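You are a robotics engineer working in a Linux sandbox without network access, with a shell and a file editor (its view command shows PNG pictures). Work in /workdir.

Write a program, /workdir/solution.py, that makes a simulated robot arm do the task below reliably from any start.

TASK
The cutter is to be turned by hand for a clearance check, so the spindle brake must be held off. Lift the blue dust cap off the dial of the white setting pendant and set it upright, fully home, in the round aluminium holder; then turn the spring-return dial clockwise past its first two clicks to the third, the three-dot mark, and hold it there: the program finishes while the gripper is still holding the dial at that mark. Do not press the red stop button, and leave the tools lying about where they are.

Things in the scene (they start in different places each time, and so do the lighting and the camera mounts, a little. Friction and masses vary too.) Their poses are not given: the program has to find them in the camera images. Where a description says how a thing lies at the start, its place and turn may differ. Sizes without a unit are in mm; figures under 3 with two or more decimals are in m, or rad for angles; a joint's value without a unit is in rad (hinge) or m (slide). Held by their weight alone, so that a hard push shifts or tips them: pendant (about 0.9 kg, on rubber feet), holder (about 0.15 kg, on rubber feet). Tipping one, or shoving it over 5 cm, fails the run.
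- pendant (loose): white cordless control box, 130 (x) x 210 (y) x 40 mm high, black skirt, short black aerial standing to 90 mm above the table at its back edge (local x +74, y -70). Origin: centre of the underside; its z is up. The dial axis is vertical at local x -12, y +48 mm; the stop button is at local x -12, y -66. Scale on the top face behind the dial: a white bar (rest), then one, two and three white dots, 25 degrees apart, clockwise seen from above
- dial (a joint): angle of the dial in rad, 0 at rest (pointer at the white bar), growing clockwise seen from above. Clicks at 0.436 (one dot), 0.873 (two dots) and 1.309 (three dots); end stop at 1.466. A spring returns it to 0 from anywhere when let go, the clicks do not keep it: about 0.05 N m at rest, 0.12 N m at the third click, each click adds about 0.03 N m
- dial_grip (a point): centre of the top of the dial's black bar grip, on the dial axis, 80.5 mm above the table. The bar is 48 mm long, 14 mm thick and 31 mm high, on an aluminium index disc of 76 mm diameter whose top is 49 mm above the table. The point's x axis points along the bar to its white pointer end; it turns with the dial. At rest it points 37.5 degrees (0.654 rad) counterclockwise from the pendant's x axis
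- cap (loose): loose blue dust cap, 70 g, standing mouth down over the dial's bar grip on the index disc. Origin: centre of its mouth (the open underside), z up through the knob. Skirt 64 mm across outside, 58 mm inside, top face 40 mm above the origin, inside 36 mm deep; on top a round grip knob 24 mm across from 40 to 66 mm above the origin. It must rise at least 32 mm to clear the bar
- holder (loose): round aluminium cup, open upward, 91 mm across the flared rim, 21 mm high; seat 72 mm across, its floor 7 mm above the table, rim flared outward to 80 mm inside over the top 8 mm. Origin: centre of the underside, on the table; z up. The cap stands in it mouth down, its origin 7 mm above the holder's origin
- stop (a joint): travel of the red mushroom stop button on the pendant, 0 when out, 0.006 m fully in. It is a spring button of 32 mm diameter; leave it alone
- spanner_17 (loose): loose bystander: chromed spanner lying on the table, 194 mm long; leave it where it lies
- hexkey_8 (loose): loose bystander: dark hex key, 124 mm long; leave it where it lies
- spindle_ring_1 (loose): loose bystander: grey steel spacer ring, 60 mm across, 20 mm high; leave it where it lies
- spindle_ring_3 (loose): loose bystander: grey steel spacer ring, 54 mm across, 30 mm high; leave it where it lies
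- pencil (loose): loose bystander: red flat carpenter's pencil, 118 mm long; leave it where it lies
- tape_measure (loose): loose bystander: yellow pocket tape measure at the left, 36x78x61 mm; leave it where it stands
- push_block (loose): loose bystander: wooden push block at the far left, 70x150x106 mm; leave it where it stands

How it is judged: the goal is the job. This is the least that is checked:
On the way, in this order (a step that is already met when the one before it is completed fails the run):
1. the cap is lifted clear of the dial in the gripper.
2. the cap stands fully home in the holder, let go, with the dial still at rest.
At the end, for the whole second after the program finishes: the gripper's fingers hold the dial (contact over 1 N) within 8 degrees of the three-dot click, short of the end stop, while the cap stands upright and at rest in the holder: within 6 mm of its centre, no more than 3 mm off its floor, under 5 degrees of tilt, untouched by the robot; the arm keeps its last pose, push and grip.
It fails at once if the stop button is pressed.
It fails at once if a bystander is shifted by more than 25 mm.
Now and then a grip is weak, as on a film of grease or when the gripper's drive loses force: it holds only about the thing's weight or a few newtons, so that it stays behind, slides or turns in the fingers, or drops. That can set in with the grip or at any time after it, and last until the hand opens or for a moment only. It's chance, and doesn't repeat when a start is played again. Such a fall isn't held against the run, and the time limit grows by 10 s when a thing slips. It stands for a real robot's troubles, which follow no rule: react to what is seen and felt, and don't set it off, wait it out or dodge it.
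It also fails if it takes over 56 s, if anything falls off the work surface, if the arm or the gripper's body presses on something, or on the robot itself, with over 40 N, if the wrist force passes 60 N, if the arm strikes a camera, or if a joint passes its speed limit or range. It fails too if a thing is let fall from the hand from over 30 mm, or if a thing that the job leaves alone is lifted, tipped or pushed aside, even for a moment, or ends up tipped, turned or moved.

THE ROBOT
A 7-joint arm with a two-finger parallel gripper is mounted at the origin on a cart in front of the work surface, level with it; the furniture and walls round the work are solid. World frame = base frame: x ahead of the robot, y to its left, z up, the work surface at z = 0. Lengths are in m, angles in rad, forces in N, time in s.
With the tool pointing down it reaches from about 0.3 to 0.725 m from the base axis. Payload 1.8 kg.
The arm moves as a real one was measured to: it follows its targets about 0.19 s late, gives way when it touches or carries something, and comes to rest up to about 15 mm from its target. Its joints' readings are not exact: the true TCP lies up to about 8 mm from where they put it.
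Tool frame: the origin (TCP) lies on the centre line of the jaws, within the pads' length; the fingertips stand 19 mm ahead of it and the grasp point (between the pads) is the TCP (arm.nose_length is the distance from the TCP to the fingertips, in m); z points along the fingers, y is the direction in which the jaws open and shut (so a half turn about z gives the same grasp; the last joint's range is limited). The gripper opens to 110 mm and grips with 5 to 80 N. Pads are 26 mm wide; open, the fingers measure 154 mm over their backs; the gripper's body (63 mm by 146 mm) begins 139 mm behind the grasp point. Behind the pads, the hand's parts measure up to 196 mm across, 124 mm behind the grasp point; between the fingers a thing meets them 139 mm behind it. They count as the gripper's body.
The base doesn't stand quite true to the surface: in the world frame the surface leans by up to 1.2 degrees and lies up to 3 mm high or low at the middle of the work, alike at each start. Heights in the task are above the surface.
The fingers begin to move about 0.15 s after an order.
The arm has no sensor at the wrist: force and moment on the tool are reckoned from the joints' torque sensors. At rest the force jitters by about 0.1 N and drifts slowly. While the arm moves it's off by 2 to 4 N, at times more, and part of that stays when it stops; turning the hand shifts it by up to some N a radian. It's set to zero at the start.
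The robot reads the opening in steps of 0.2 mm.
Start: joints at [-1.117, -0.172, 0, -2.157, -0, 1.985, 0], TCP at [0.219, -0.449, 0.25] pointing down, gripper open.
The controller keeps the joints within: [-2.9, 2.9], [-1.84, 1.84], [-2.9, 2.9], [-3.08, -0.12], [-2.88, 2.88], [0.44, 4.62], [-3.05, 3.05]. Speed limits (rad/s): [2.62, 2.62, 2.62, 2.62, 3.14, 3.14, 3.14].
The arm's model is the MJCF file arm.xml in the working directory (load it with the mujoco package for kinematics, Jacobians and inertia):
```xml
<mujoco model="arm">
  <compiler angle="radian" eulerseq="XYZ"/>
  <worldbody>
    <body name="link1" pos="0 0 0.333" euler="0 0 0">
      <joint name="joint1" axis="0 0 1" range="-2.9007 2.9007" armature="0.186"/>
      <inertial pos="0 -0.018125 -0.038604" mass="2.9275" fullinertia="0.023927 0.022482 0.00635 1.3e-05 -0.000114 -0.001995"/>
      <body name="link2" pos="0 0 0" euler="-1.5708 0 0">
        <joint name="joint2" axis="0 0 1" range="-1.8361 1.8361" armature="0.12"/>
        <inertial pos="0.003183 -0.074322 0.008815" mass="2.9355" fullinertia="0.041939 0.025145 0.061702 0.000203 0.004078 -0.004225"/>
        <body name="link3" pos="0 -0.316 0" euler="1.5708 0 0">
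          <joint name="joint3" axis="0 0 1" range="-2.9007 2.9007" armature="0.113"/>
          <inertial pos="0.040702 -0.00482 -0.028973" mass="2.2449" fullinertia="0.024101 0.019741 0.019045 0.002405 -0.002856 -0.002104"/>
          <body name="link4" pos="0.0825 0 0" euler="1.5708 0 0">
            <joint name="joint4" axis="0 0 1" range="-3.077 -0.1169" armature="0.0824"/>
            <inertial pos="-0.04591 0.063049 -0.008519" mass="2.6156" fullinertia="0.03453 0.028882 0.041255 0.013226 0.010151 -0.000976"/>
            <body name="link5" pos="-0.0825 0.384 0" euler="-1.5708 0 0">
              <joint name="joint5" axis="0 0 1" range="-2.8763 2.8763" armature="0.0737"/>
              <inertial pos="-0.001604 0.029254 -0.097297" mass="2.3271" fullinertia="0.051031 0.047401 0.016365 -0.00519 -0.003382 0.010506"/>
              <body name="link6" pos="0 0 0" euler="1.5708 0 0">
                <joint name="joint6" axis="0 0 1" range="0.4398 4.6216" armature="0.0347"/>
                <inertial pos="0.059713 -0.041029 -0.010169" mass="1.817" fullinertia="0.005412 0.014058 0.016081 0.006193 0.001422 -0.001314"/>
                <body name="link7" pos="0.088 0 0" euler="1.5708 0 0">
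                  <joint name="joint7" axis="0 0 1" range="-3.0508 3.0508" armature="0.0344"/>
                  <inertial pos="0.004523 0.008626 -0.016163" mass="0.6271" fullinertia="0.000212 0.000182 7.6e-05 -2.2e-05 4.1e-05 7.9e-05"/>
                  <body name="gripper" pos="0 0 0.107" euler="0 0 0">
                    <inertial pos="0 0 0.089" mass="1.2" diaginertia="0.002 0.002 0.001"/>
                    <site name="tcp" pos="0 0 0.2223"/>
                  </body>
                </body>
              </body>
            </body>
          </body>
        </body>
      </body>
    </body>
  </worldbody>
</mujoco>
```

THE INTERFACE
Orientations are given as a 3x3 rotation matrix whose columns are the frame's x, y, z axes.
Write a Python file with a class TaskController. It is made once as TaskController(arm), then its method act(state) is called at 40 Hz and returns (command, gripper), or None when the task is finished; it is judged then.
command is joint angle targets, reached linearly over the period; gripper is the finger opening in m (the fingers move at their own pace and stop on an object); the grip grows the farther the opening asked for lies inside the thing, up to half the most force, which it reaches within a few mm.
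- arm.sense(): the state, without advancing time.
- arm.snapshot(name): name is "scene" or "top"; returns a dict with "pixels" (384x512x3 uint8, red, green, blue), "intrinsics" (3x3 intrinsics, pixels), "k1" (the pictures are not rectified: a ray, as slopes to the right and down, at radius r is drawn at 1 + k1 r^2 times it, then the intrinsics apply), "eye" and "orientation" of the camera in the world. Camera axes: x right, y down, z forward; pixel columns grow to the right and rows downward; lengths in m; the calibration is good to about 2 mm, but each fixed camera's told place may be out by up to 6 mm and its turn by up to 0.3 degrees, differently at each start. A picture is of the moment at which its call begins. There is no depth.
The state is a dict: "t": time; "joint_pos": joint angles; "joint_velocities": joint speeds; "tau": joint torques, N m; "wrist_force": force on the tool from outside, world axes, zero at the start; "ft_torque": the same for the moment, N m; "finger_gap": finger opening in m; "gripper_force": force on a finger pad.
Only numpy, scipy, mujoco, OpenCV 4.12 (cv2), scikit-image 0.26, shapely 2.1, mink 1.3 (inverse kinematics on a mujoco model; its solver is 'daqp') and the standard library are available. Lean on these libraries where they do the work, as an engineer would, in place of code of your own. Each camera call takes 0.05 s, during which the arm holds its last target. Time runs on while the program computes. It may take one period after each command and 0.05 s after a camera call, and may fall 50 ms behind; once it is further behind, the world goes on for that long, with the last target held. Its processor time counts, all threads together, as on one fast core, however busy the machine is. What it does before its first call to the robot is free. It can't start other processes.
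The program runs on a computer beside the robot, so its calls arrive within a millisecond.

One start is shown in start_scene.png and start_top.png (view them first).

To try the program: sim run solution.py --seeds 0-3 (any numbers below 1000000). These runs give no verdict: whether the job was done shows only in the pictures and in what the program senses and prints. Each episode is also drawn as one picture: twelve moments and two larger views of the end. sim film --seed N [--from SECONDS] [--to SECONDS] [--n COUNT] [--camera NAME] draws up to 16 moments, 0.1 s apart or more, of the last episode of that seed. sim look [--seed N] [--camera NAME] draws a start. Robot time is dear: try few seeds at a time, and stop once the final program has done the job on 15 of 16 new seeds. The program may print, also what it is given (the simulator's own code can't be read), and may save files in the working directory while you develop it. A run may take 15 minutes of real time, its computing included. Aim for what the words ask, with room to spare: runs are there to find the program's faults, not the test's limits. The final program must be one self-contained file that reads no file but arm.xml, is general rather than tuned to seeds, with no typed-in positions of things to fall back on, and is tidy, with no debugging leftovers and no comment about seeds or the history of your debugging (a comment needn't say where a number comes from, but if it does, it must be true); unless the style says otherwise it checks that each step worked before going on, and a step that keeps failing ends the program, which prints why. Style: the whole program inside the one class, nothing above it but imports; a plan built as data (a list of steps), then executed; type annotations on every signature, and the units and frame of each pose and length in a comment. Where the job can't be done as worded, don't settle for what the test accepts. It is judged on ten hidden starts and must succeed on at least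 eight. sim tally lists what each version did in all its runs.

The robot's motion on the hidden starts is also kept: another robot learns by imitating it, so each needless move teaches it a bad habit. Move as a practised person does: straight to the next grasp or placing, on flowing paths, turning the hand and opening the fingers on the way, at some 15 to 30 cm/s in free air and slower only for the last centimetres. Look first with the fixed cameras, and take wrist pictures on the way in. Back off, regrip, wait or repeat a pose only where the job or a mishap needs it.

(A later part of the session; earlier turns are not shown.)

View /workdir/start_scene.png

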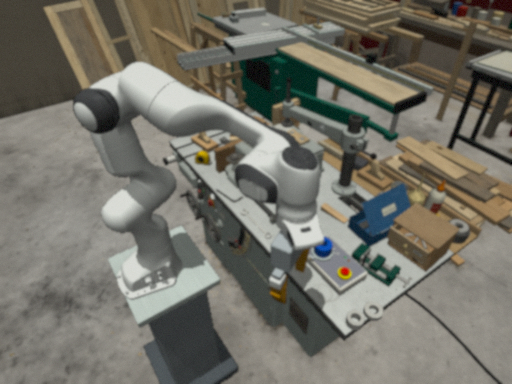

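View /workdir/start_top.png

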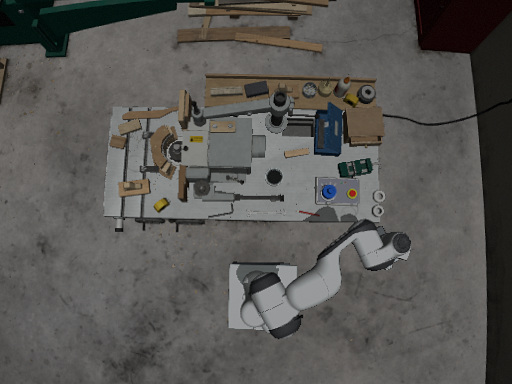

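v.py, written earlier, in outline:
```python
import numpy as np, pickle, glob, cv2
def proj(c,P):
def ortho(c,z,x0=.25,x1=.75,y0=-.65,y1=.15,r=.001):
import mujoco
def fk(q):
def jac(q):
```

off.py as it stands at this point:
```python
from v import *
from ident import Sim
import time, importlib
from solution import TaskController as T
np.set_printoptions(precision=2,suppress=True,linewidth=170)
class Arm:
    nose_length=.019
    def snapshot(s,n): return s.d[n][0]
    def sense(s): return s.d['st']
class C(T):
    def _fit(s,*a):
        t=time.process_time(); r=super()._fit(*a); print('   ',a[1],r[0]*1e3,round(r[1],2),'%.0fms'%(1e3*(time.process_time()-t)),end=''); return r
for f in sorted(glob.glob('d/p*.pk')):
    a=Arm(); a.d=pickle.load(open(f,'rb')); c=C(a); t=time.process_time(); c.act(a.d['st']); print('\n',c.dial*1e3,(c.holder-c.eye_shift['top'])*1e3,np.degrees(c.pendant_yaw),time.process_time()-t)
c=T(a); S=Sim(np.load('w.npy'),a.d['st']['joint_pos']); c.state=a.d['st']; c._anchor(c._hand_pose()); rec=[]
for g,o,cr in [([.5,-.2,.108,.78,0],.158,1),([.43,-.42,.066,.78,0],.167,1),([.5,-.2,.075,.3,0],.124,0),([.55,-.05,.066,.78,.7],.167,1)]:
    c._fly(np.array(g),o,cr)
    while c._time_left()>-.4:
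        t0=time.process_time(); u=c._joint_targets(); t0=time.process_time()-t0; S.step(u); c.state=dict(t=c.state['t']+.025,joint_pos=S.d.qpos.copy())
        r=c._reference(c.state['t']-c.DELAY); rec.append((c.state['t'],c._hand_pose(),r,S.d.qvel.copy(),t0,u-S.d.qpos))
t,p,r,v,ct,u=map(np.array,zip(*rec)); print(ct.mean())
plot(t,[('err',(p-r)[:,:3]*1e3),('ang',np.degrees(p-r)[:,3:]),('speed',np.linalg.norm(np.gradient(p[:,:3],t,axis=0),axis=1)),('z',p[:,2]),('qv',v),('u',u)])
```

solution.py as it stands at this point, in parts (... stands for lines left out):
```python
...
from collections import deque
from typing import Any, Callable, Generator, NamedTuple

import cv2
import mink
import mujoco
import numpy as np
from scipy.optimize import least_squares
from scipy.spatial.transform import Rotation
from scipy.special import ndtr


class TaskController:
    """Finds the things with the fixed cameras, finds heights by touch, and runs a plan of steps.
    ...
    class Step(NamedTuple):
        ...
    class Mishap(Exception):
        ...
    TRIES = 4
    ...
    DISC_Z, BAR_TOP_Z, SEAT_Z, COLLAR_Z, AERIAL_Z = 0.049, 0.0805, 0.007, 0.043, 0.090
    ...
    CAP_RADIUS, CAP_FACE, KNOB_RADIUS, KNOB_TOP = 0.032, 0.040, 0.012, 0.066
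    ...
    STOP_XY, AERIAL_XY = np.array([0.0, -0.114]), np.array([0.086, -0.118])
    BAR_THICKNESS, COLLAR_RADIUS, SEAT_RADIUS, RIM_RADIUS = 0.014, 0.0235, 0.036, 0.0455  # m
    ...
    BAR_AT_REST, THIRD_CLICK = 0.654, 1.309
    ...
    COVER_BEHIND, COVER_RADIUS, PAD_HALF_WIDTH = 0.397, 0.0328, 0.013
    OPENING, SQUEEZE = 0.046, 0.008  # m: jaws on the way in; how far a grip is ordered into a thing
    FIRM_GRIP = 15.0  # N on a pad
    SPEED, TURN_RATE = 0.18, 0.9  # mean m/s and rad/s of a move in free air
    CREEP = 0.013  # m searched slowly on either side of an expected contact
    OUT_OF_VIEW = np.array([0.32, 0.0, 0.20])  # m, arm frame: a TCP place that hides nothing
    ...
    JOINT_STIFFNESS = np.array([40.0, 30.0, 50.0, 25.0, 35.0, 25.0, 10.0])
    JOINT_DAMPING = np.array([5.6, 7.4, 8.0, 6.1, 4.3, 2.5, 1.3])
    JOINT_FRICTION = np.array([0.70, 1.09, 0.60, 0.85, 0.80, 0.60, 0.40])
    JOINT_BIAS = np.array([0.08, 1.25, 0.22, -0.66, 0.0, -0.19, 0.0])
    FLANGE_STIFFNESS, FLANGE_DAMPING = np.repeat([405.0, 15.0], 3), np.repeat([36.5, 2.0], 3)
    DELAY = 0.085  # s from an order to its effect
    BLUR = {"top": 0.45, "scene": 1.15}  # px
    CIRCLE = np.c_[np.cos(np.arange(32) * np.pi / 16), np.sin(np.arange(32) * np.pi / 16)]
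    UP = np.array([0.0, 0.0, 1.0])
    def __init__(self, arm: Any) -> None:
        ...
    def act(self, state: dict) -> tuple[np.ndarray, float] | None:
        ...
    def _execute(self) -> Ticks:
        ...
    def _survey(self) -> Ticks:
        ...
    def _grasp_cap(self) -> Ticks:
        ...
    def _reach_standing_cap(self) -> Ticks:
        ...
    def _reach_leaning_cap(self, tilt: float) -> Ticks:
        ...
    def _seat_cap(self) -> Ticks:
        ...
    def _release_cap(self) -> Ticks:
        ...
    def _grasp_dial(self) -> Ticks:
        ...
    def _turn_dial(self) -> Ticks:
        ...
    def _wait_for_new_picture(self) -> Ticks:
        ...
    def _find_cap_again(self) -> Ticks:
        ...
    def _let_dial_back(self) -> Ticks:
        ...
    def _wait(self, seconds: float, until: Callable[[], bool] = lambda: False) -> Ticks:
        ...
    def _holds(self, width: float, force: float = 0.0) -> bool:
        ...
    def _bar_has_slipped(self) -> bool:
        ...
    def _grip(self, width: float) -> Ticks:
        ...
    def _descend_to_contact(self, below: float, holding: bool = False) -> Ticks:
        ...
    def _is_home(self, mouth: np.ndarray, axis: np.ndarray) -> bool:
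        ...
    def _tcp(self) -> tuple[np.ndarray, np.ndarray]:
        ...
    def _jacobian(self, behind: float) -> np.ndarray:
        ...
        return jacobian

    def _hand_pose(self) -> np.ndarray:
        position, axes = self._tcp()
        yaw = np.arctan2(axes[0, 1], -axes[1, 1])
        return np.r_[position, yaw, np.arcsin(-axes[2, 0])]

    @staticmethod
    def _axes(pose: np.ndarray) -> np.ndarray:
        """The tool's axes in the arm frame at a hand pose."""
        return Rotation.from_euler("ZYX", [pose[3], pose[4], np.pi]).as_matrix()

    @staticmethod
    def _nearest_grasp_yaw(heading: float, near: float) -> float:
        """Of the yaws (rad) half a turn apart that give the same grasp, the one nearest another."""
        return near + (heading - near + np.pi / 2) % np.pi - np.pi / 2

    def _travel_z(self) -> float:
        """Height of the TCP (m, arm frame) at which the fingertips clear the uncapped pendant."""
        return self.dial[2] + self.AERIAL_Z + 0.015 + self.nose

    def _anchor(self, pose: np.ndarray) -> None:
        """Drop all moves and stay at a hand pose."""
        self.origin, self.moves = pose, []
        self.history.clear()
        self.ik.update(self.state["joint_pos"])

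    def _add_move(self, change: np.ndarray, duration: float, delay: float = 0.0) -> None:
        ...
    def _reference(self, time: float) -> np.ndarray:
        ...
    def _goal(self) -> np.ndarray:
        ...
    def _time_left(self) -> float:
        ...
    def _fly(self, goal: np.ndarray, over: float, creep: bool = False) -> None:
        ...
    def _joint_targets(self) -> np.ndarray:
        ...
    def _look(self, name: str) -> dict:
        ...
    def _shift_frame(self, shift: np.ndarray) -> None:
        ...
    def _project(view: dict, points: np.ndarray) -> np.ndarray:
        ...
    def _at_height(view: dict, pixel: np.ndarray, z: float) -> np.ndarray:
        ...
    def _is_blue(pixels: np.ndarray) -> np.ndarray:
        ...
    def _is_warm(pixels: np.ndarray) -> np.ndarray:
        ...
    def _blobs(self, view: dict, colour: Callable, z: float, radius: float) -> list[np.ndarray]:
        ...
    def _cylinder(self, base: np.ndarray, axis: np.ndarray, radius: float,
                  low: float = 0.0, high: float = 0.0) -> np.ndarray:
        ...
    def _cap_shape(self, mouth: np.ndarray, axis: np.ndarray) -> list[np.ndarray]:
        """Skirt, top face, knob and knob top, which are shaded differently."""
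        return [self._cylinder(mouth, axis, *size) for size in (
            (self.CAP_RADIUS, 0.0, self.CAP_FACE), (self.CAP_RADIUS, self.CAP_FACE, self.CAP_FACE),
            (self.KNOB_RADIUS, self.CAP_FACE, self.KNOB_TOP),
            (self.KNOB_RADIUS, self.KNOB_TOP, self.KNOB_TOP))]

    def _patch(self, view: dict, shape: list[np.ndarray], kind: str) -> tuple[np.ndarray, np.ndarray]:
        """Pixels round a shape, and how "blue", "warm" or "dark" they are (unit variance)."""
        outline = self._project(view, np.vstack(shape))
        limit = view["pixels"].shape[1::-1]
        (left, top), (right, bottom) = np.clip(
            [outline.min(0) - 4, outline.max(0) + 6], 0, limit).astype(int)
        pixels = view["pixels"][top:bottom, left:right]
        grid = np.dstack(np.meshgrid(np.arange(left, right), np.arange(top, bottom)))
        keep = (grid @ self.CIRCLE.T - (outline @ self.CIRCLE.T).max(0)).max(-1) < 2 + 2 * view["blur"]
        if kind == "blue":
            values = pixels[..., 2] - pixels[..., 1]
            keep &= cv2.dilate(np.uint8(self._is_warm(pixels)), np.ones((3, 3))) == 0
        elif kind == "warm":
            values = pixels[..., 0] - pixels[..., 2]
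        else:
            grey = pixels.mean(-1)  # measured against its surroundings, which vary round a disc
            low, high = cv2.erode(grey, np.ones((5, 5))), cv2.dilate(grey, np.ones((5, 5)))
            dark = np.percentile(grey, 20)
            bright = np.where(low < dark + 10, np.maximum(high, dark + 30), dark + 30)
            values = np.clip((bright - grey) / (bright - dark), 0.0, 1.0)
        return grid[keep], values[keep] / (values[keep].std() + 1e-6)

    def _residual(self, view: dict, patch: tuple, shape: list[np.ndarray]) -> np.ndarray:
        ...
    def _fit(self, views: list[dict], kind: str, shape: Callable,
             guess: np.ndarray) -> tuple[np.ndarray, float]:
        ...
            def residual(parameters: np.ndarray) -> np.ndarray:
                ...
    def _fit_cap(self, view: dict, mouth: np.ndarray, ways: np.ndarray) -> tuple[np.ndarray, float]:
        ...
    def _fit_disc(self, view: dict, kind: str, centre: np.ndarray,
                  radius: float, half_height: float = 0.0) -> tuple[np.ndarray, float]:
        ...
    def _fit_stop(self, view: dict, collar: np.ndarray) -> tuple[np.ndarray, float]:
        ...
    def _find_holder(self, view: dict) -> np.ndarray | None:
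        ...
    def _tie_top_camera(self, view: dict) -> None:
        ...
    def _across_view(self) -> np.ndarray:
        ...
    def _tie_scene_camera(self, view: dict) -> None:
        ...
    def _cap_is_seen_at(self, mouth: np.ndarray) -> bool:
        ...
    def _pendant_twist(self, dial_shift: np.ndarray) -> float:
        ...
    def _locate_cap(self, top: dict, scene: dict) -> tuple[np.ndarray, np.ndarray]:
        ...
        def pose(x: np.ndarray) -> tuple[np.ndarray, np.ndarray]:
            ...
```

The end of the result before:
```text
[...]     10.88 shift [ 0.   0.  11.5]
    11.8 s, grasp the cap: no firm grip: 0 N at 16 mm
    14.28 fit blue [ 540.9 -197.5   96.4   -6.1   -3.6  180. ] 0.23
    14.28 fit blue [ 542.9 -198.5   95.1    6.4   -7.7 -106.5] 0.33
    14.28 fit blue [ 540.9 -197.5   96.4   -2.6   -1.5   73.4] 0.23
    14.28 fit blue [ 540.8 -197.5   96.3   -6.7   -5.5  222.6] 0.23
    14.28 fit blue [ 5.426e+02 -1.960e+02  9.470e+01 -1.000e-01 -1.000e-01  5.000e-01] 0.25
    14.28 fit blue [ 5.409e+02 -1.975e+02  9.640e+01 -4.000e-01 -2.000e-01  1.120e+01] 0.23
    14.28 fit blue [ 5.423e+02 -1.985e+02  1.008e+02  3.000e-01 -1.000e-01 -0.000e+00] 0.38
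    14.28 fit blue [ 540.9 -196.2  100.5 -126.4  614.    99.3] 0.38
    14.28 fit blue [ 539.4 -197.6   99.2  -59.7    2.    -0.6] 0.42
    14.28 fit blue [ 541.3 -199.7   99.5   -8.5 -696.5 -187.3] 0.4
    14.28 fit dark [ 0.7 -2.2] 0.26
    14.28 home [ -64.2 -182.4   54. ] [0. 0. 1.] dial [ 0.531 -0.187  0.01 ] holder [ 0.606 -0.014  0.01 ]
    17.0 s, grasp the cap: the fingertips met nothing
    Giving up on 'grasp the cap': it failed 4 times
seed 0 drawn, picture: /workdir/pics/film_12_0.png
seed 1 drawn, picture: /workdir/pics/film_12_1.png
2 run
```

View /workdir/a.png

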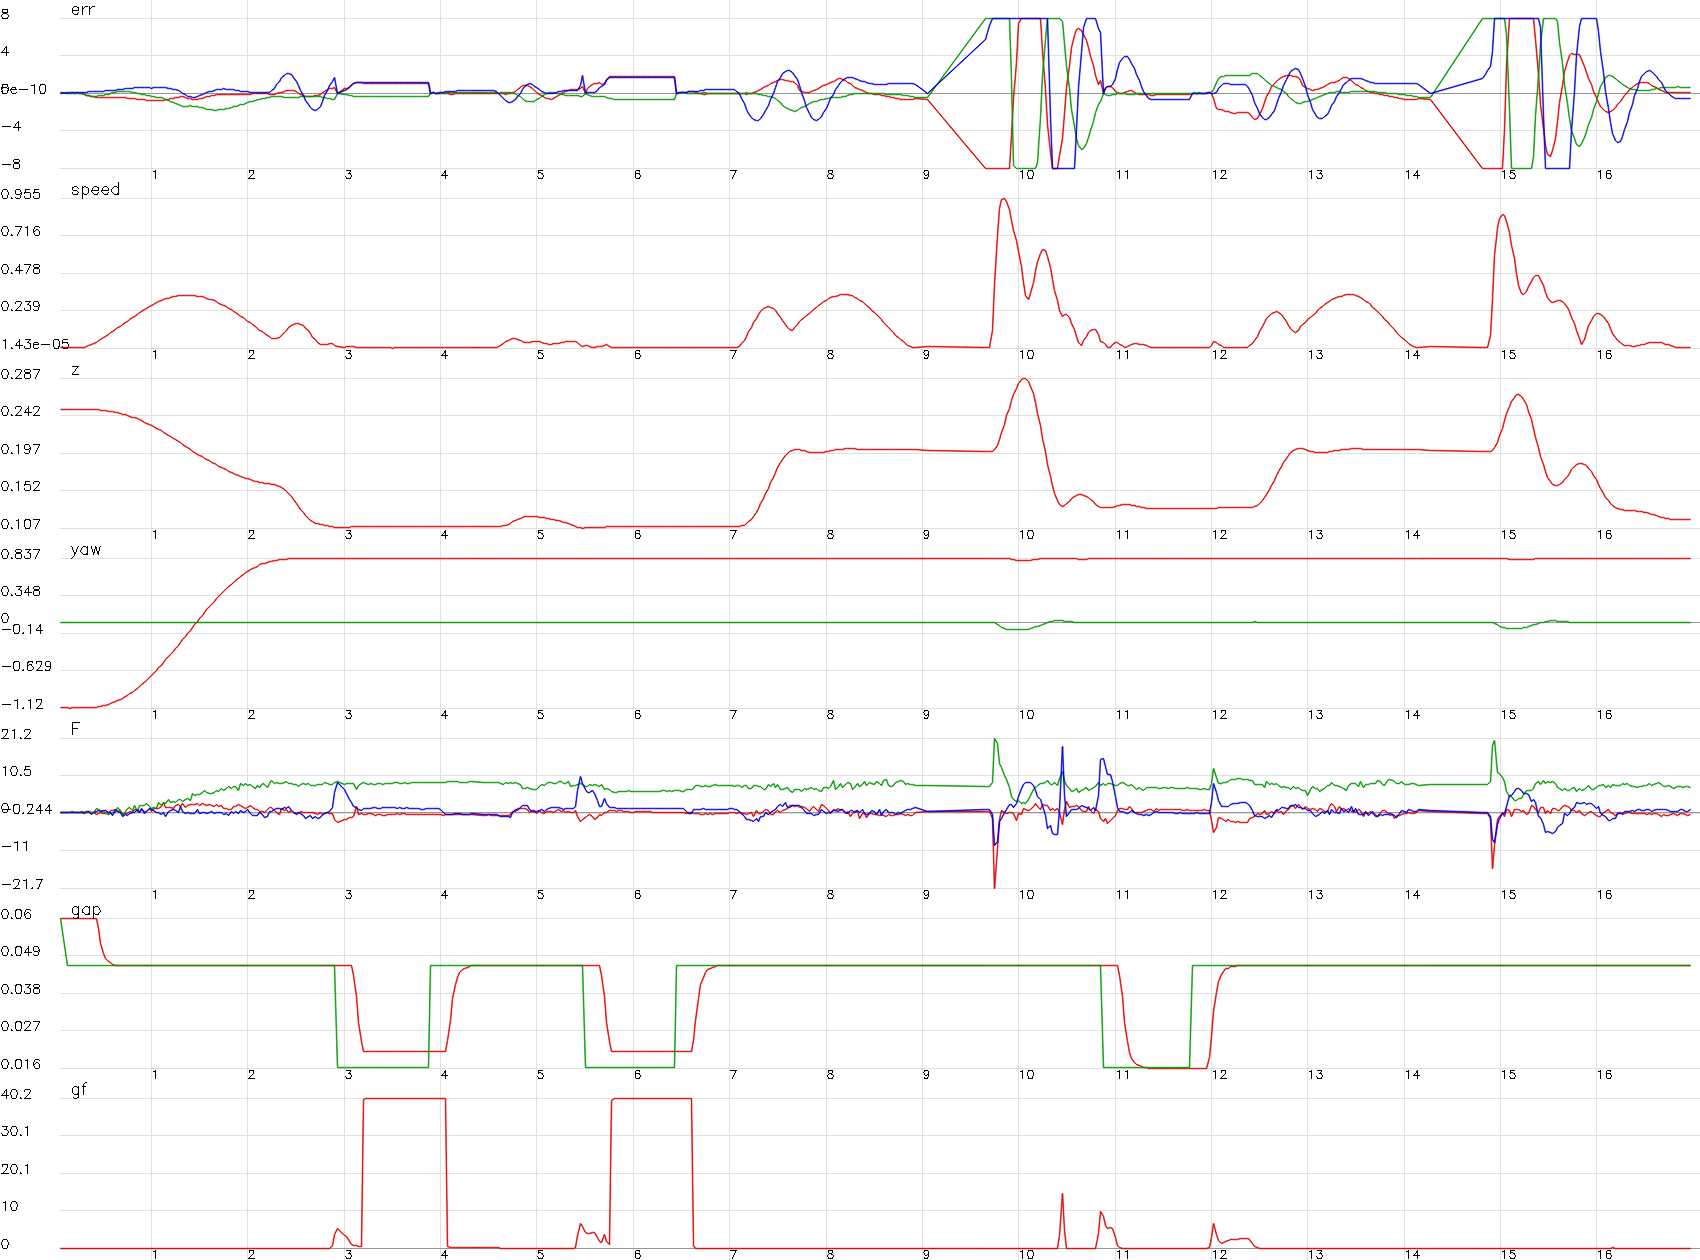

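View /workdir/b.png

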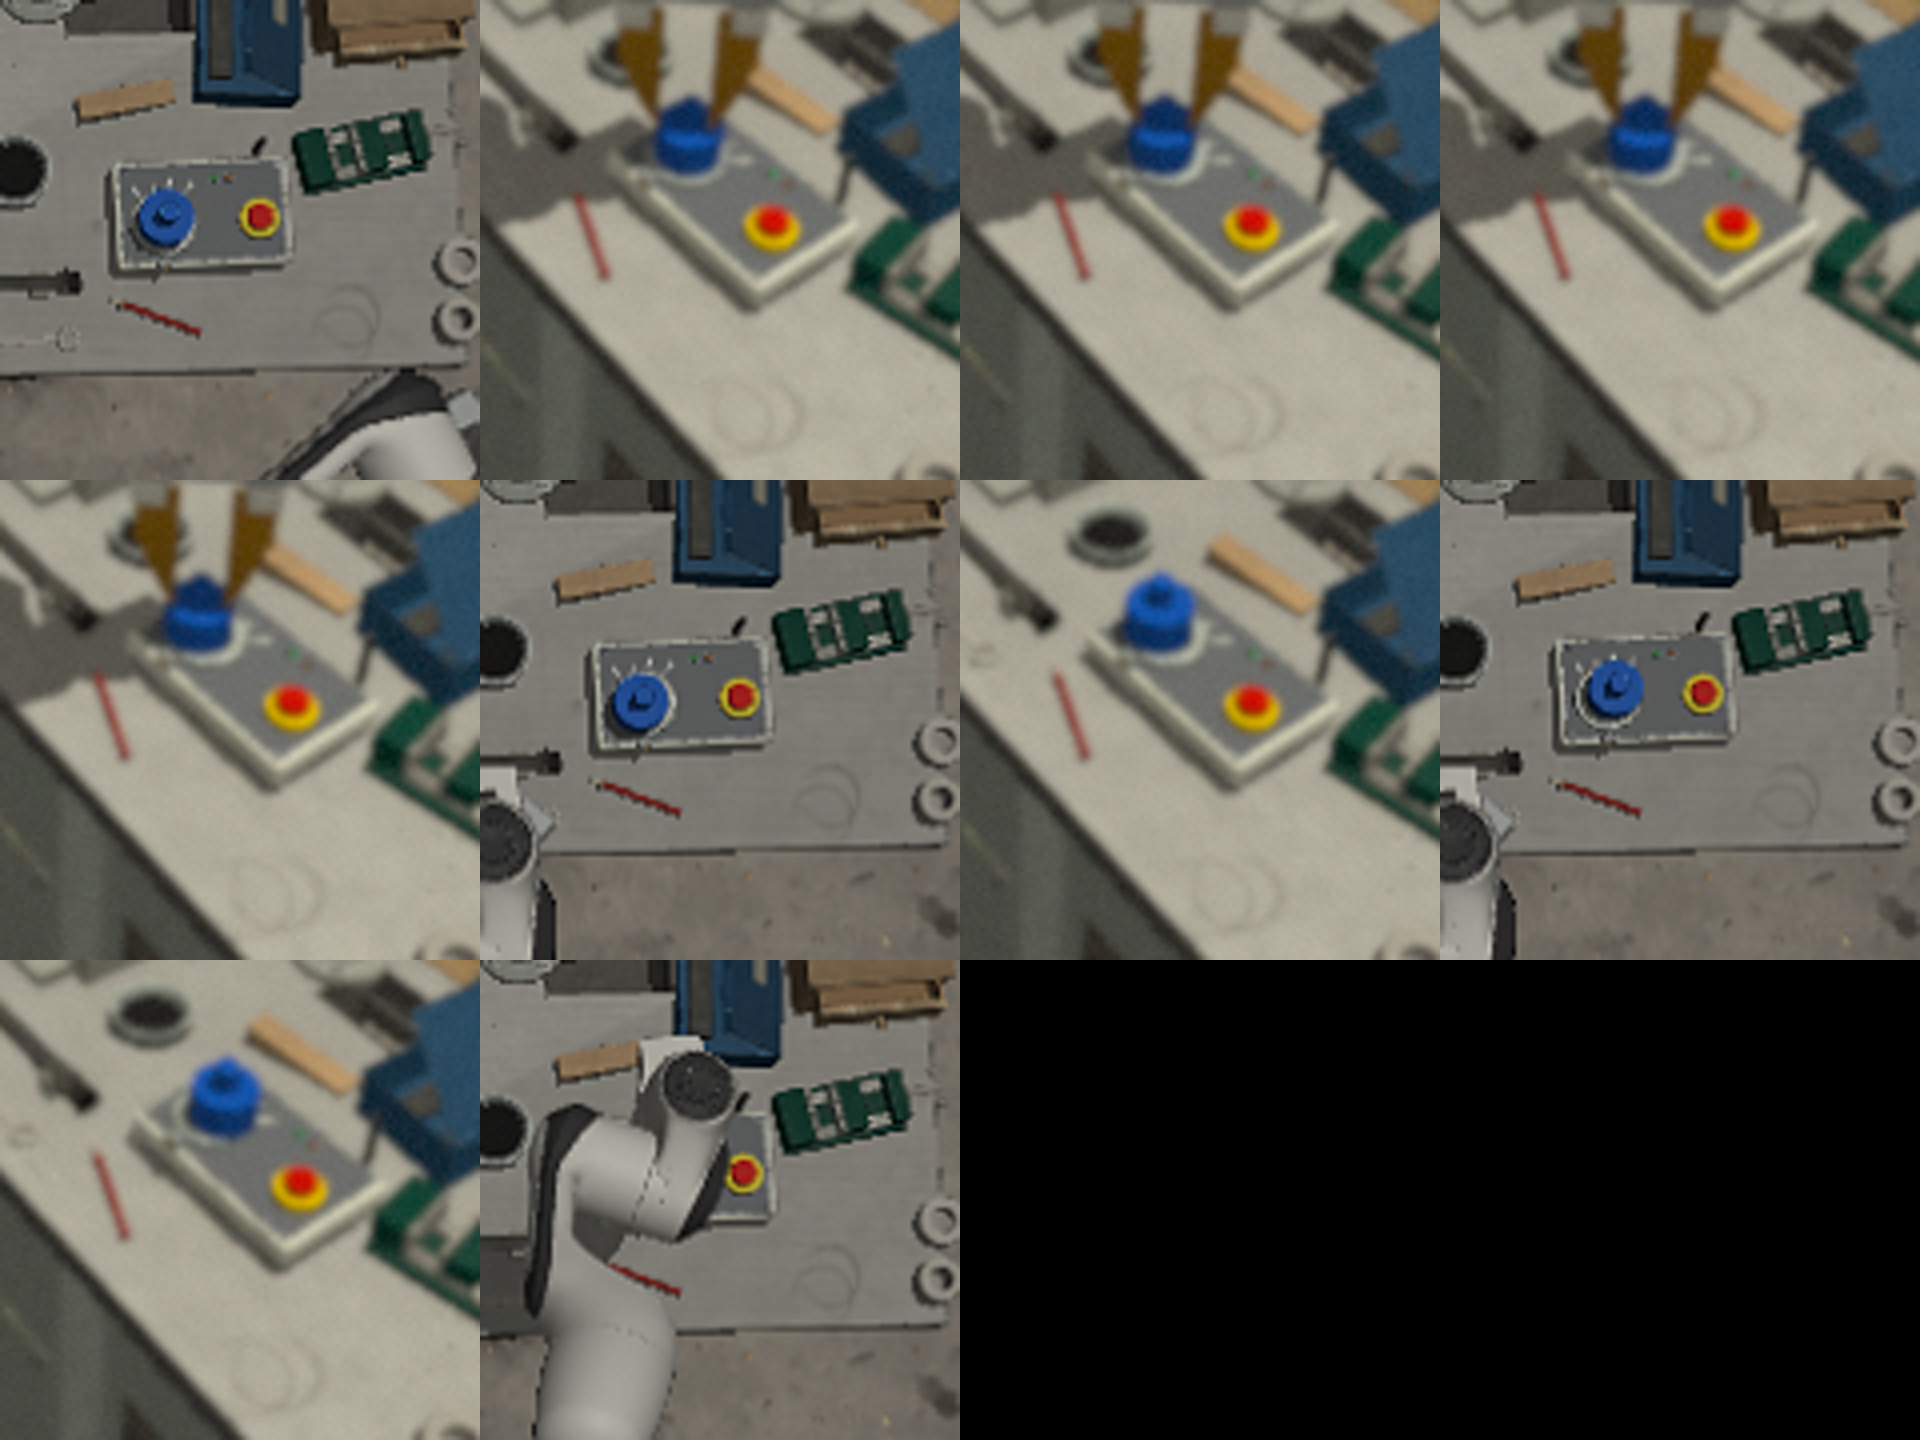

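```bash
cd /workdir; python - <<'E'
s=open('solution.py').read()
s=s.replace("""            values = pixels[..., 2] - pixels[..., 1]
""","""            values = self._coverage(pixels[..., 2] - pixels[..., 1], self._is_blue(pixels), view)
""").replace("""            values = pixels[..., 0] - pixels[..., 2]
""","""            values = self._coverage(pixels[..., 0] - pixels[..., 2], self._is_warm(pixels), view)
""")
s=s.replace('''    def _patch(''','''    @staticmethod
    def _coverage(tint: np.ndarray, coloured: np.ndarray, view: dict) -> np.ndarray:
        """The share of each pixel that a coloured thing fills, whatever shadows fall on it."""
        core = cv2.erode(np.uint8(coloured), cv2.getStructuringElement(cv2.MORPH_CROSS, (3, 3))) > 0
        if not core.any():
            return np.zeros_like(tint)
        nearest = distance_transform_edt(~core, return_distances=False, return_indices=True)
        return np.clip(tint / tint[tuple(nearest)], 0.0, 1.0)

    def _patch(''').replace("from scipy.optimize","from scipy.ndimage import distance_transform_edt\nfrom scipy.optimize")
open('solution.py','w').write(s)
E
cat > off2.py <<'E'
from v import *
from solution import TaskController as T
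np.set_printoptions(precision=1,suppress=True,linewidth=170)
class Arm:
    nose_length=.019
    def snapshot(s,n): return s.d[n]
    def sense(s): return s.d['st']
ims=[]
for f,g in zip(sorted(glob.glob('d/m*.pk')),sorted(glob.glob('d/r*.pk'))):
    L,P=pickle.load(open(f,'rb')); a=Arm(); a.d=P[0]; c=T(a); c.act(a.d['st']); print(c.dial*1e3,np.degrees(c.pendant_yaw))
    V=[]
    for d in P[3:5]: a.d=d; V.append(c._look('scene'))
    L,R=pickle.load(open(g,'rb'))
    for r in R[1:3]: V.append(dict(r['v'],pixels=r['v']['pixels'].astype(float),eye=r['v']['eye']-r['shift']))
    W=c._across_view(); st=c.dial+.114*np.array([np.sin(c.pendant_yaw),-np.cos(c.pendant_yaw),0])
    for v in V:
        s,m=c._fit_cap(v,c.cap,W); U=c.UP
        x,m2=c._fit([v],'warm',lambda x:[c._cylinder(st+x[:2]@W,U,.0235,.04,.046),c._cylinder(st+x[:2]@W,U,.016,.055,.06+x[2])],np.zeros(3))
        y,m3=c._fit([v],'warm',lambda x:[c._cylinder(st+x[:2]@W,U,.0235,.04,.046),c._cylinder(st+x[:2]@W,U,.016,.055,.06)],np.zeros(2))
        print('cap',W@(s-c.cap)*1e3,round(m,2),'stop',x*1e3,round(m2,2),y*1e3,round(m3,2))
        u=c._project(v,c.cap).astype(int); p=v['pixels'][u[1]-20:u[1]+30,u[0]-15:u[0]+35]
        al=c._coverage(p[...,2]-p[...,1],c._is_blue(p),v); aw=c._coverage(p[...,0]-p[...,2],c._is_warm(p),v)
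        ims.append(cv2.resize(np.hstack([p,np.dstack([aw,al,al])*255]).astype(np.uint8),None,fx=8,fy=8,interpolation=0))
cv2.imwrite('a.png',np.hstack([np.vstack(ims[:4]),np.vstack(ims[4:])])[...,::-1])
E
python off2.py; python off.py
```

```bash
cd /workdir; python off2.py >/dev/null
```

View /workdir/a.png

```text
[ 505.9 -193.1    0. ] -22.076644032502625
cap [0. 0.] 0.0 stop [  2.    1.2 -12.4] 0.12 [2.  0.1] 0.18
cap [ 0.  -5.3] 0.23 stop [-24.5   8.2 -26.9] 0.84 [-29.1   7.6] 0.83
cap [ 0.9 -2.4] 0.43 stop [  2.3   0.4 -12.3] 0.15 [ 2.3 -0.6] 0.21
cap [ 4.2 -3.2] 0.43 stop [  2.4   0.1 -13.3] 0.16 [ 2.4 -0.8] 0.2
[ 530.9 -187.     0. ] 1.9790642437932364
cap [-3.8 -3.1] 0.34 stop [ -2.6   2.2 -15.9] 0.13 [-2.6  0.9] 0.17
cap [-1.5 -4.3] 0.45 stop [  9.5 -56.3  14.2] 0.71 [ 10.2 -47.9] 0.73
cap [-3.3  5.4] 0.43 stop [ -2.6   2.2 -16.2] 0.13 [-2.6  0.9] 0.17
cap [3.2 6.3] 0.45 stop [ -2.6   2.1 -15.7] 0.13 [-2.6  0.9] 0.18
    dark [-4.98  9.01] 0.46 7ms    dark [ 0.65 -2.18] 0.26 4ms    blue [ 0.6  -0.37] 0.16 4ms    warm [-0.14  0.09] 0.09 2ms
 [ 530.93 -187.      0.  ] [600.79  -5.49   0.  ] 1.9790642437932364 0.033904490000000065
    dark [ 0.41 -7.36] 0.46 6ms    dark [ 1.13 -1.13] 0.25 4ms    blue [0.2  0.22] 0.11 5ms    warm [ 0.53 -0.98] 0.12 3ms
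 [536.43 -87.44   0.  ] [ 473.67 -439.85    0.  ] -7.087868181711128 0.03407579000000016
    dark [4.8 0.9] 0.41 6ms    dark [ 3.05 -1.13] 0.2 4ms    blue [-0.42  1.14] 0.13 4ms    warm [ 0.15 -0.27] 0.14 2ms
 [ 546.85 -106.35    0.  ] [ 429.22 -433.19    0.  ] -19.807227361479534 0.03281984999999987
    dark [ 0.92 -0.02] 0.36 4ms    dark [ 0.56 -3.14] 0.22 4ms    blue [ 0.52 -0.04] 0.11 4ms    warm [0.06 0.06] 0.07 2ms
 [ 505.94 -193.12    0.  ] [ 432.65 -421.92    0.  ] -22.076644032502625 0.030784239999999796
    dark [-3.21  0.98] 0.65 3ms    dark [2.99 0.52] 0.21 3ms    blue [-0.7  -0.36] 0.15 3ms    warm [-0.72 -1.32] 0.12 2ms
 [ 505.36 -194.28    0.  ] [560.51 -23.24   0.  ] -15.495458801486429 0.026876630000000068
    dark [-8.86  3.57] 0.48 5ms    dark [ 1.04 -1.86] 0.2 3ms    blue [-0.3  -0.25] 0.13 3ms    warm [-0.03 -0.15] 0.11 2ms
 [ 498.53 -299.81    0.  ] [ 554.22 -151.49    0.  ] -20.42449285528505 0.026697440000000183
    dark [ 1.98 -4.46] 0.5 5ms    dark [-0.37  0.3 ] 0.24 3ms    blue [0.47 0.78] 0.15 4ms    warm [0.44 0.21] 0.15 2ms
 [557.19 -85.33   0.  ] [ 438.14 -389.26    0.  ] -12.748312662327397 0.03189251999999998
    dark [3.92 0.24] 0.46 3ms    dark [ 3.14 -1.32] 0.25 4ms    blue [-0.78  0.28] 0.08 4ms    warm [ 0.44 -0.2 ] 0.11 2ms
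 [ 538.43 -133.6     0.  ] [ 502.65 -392.54    0.  ] -16.456109000818245 0.027767909999999896
0.0005556870815450621
```

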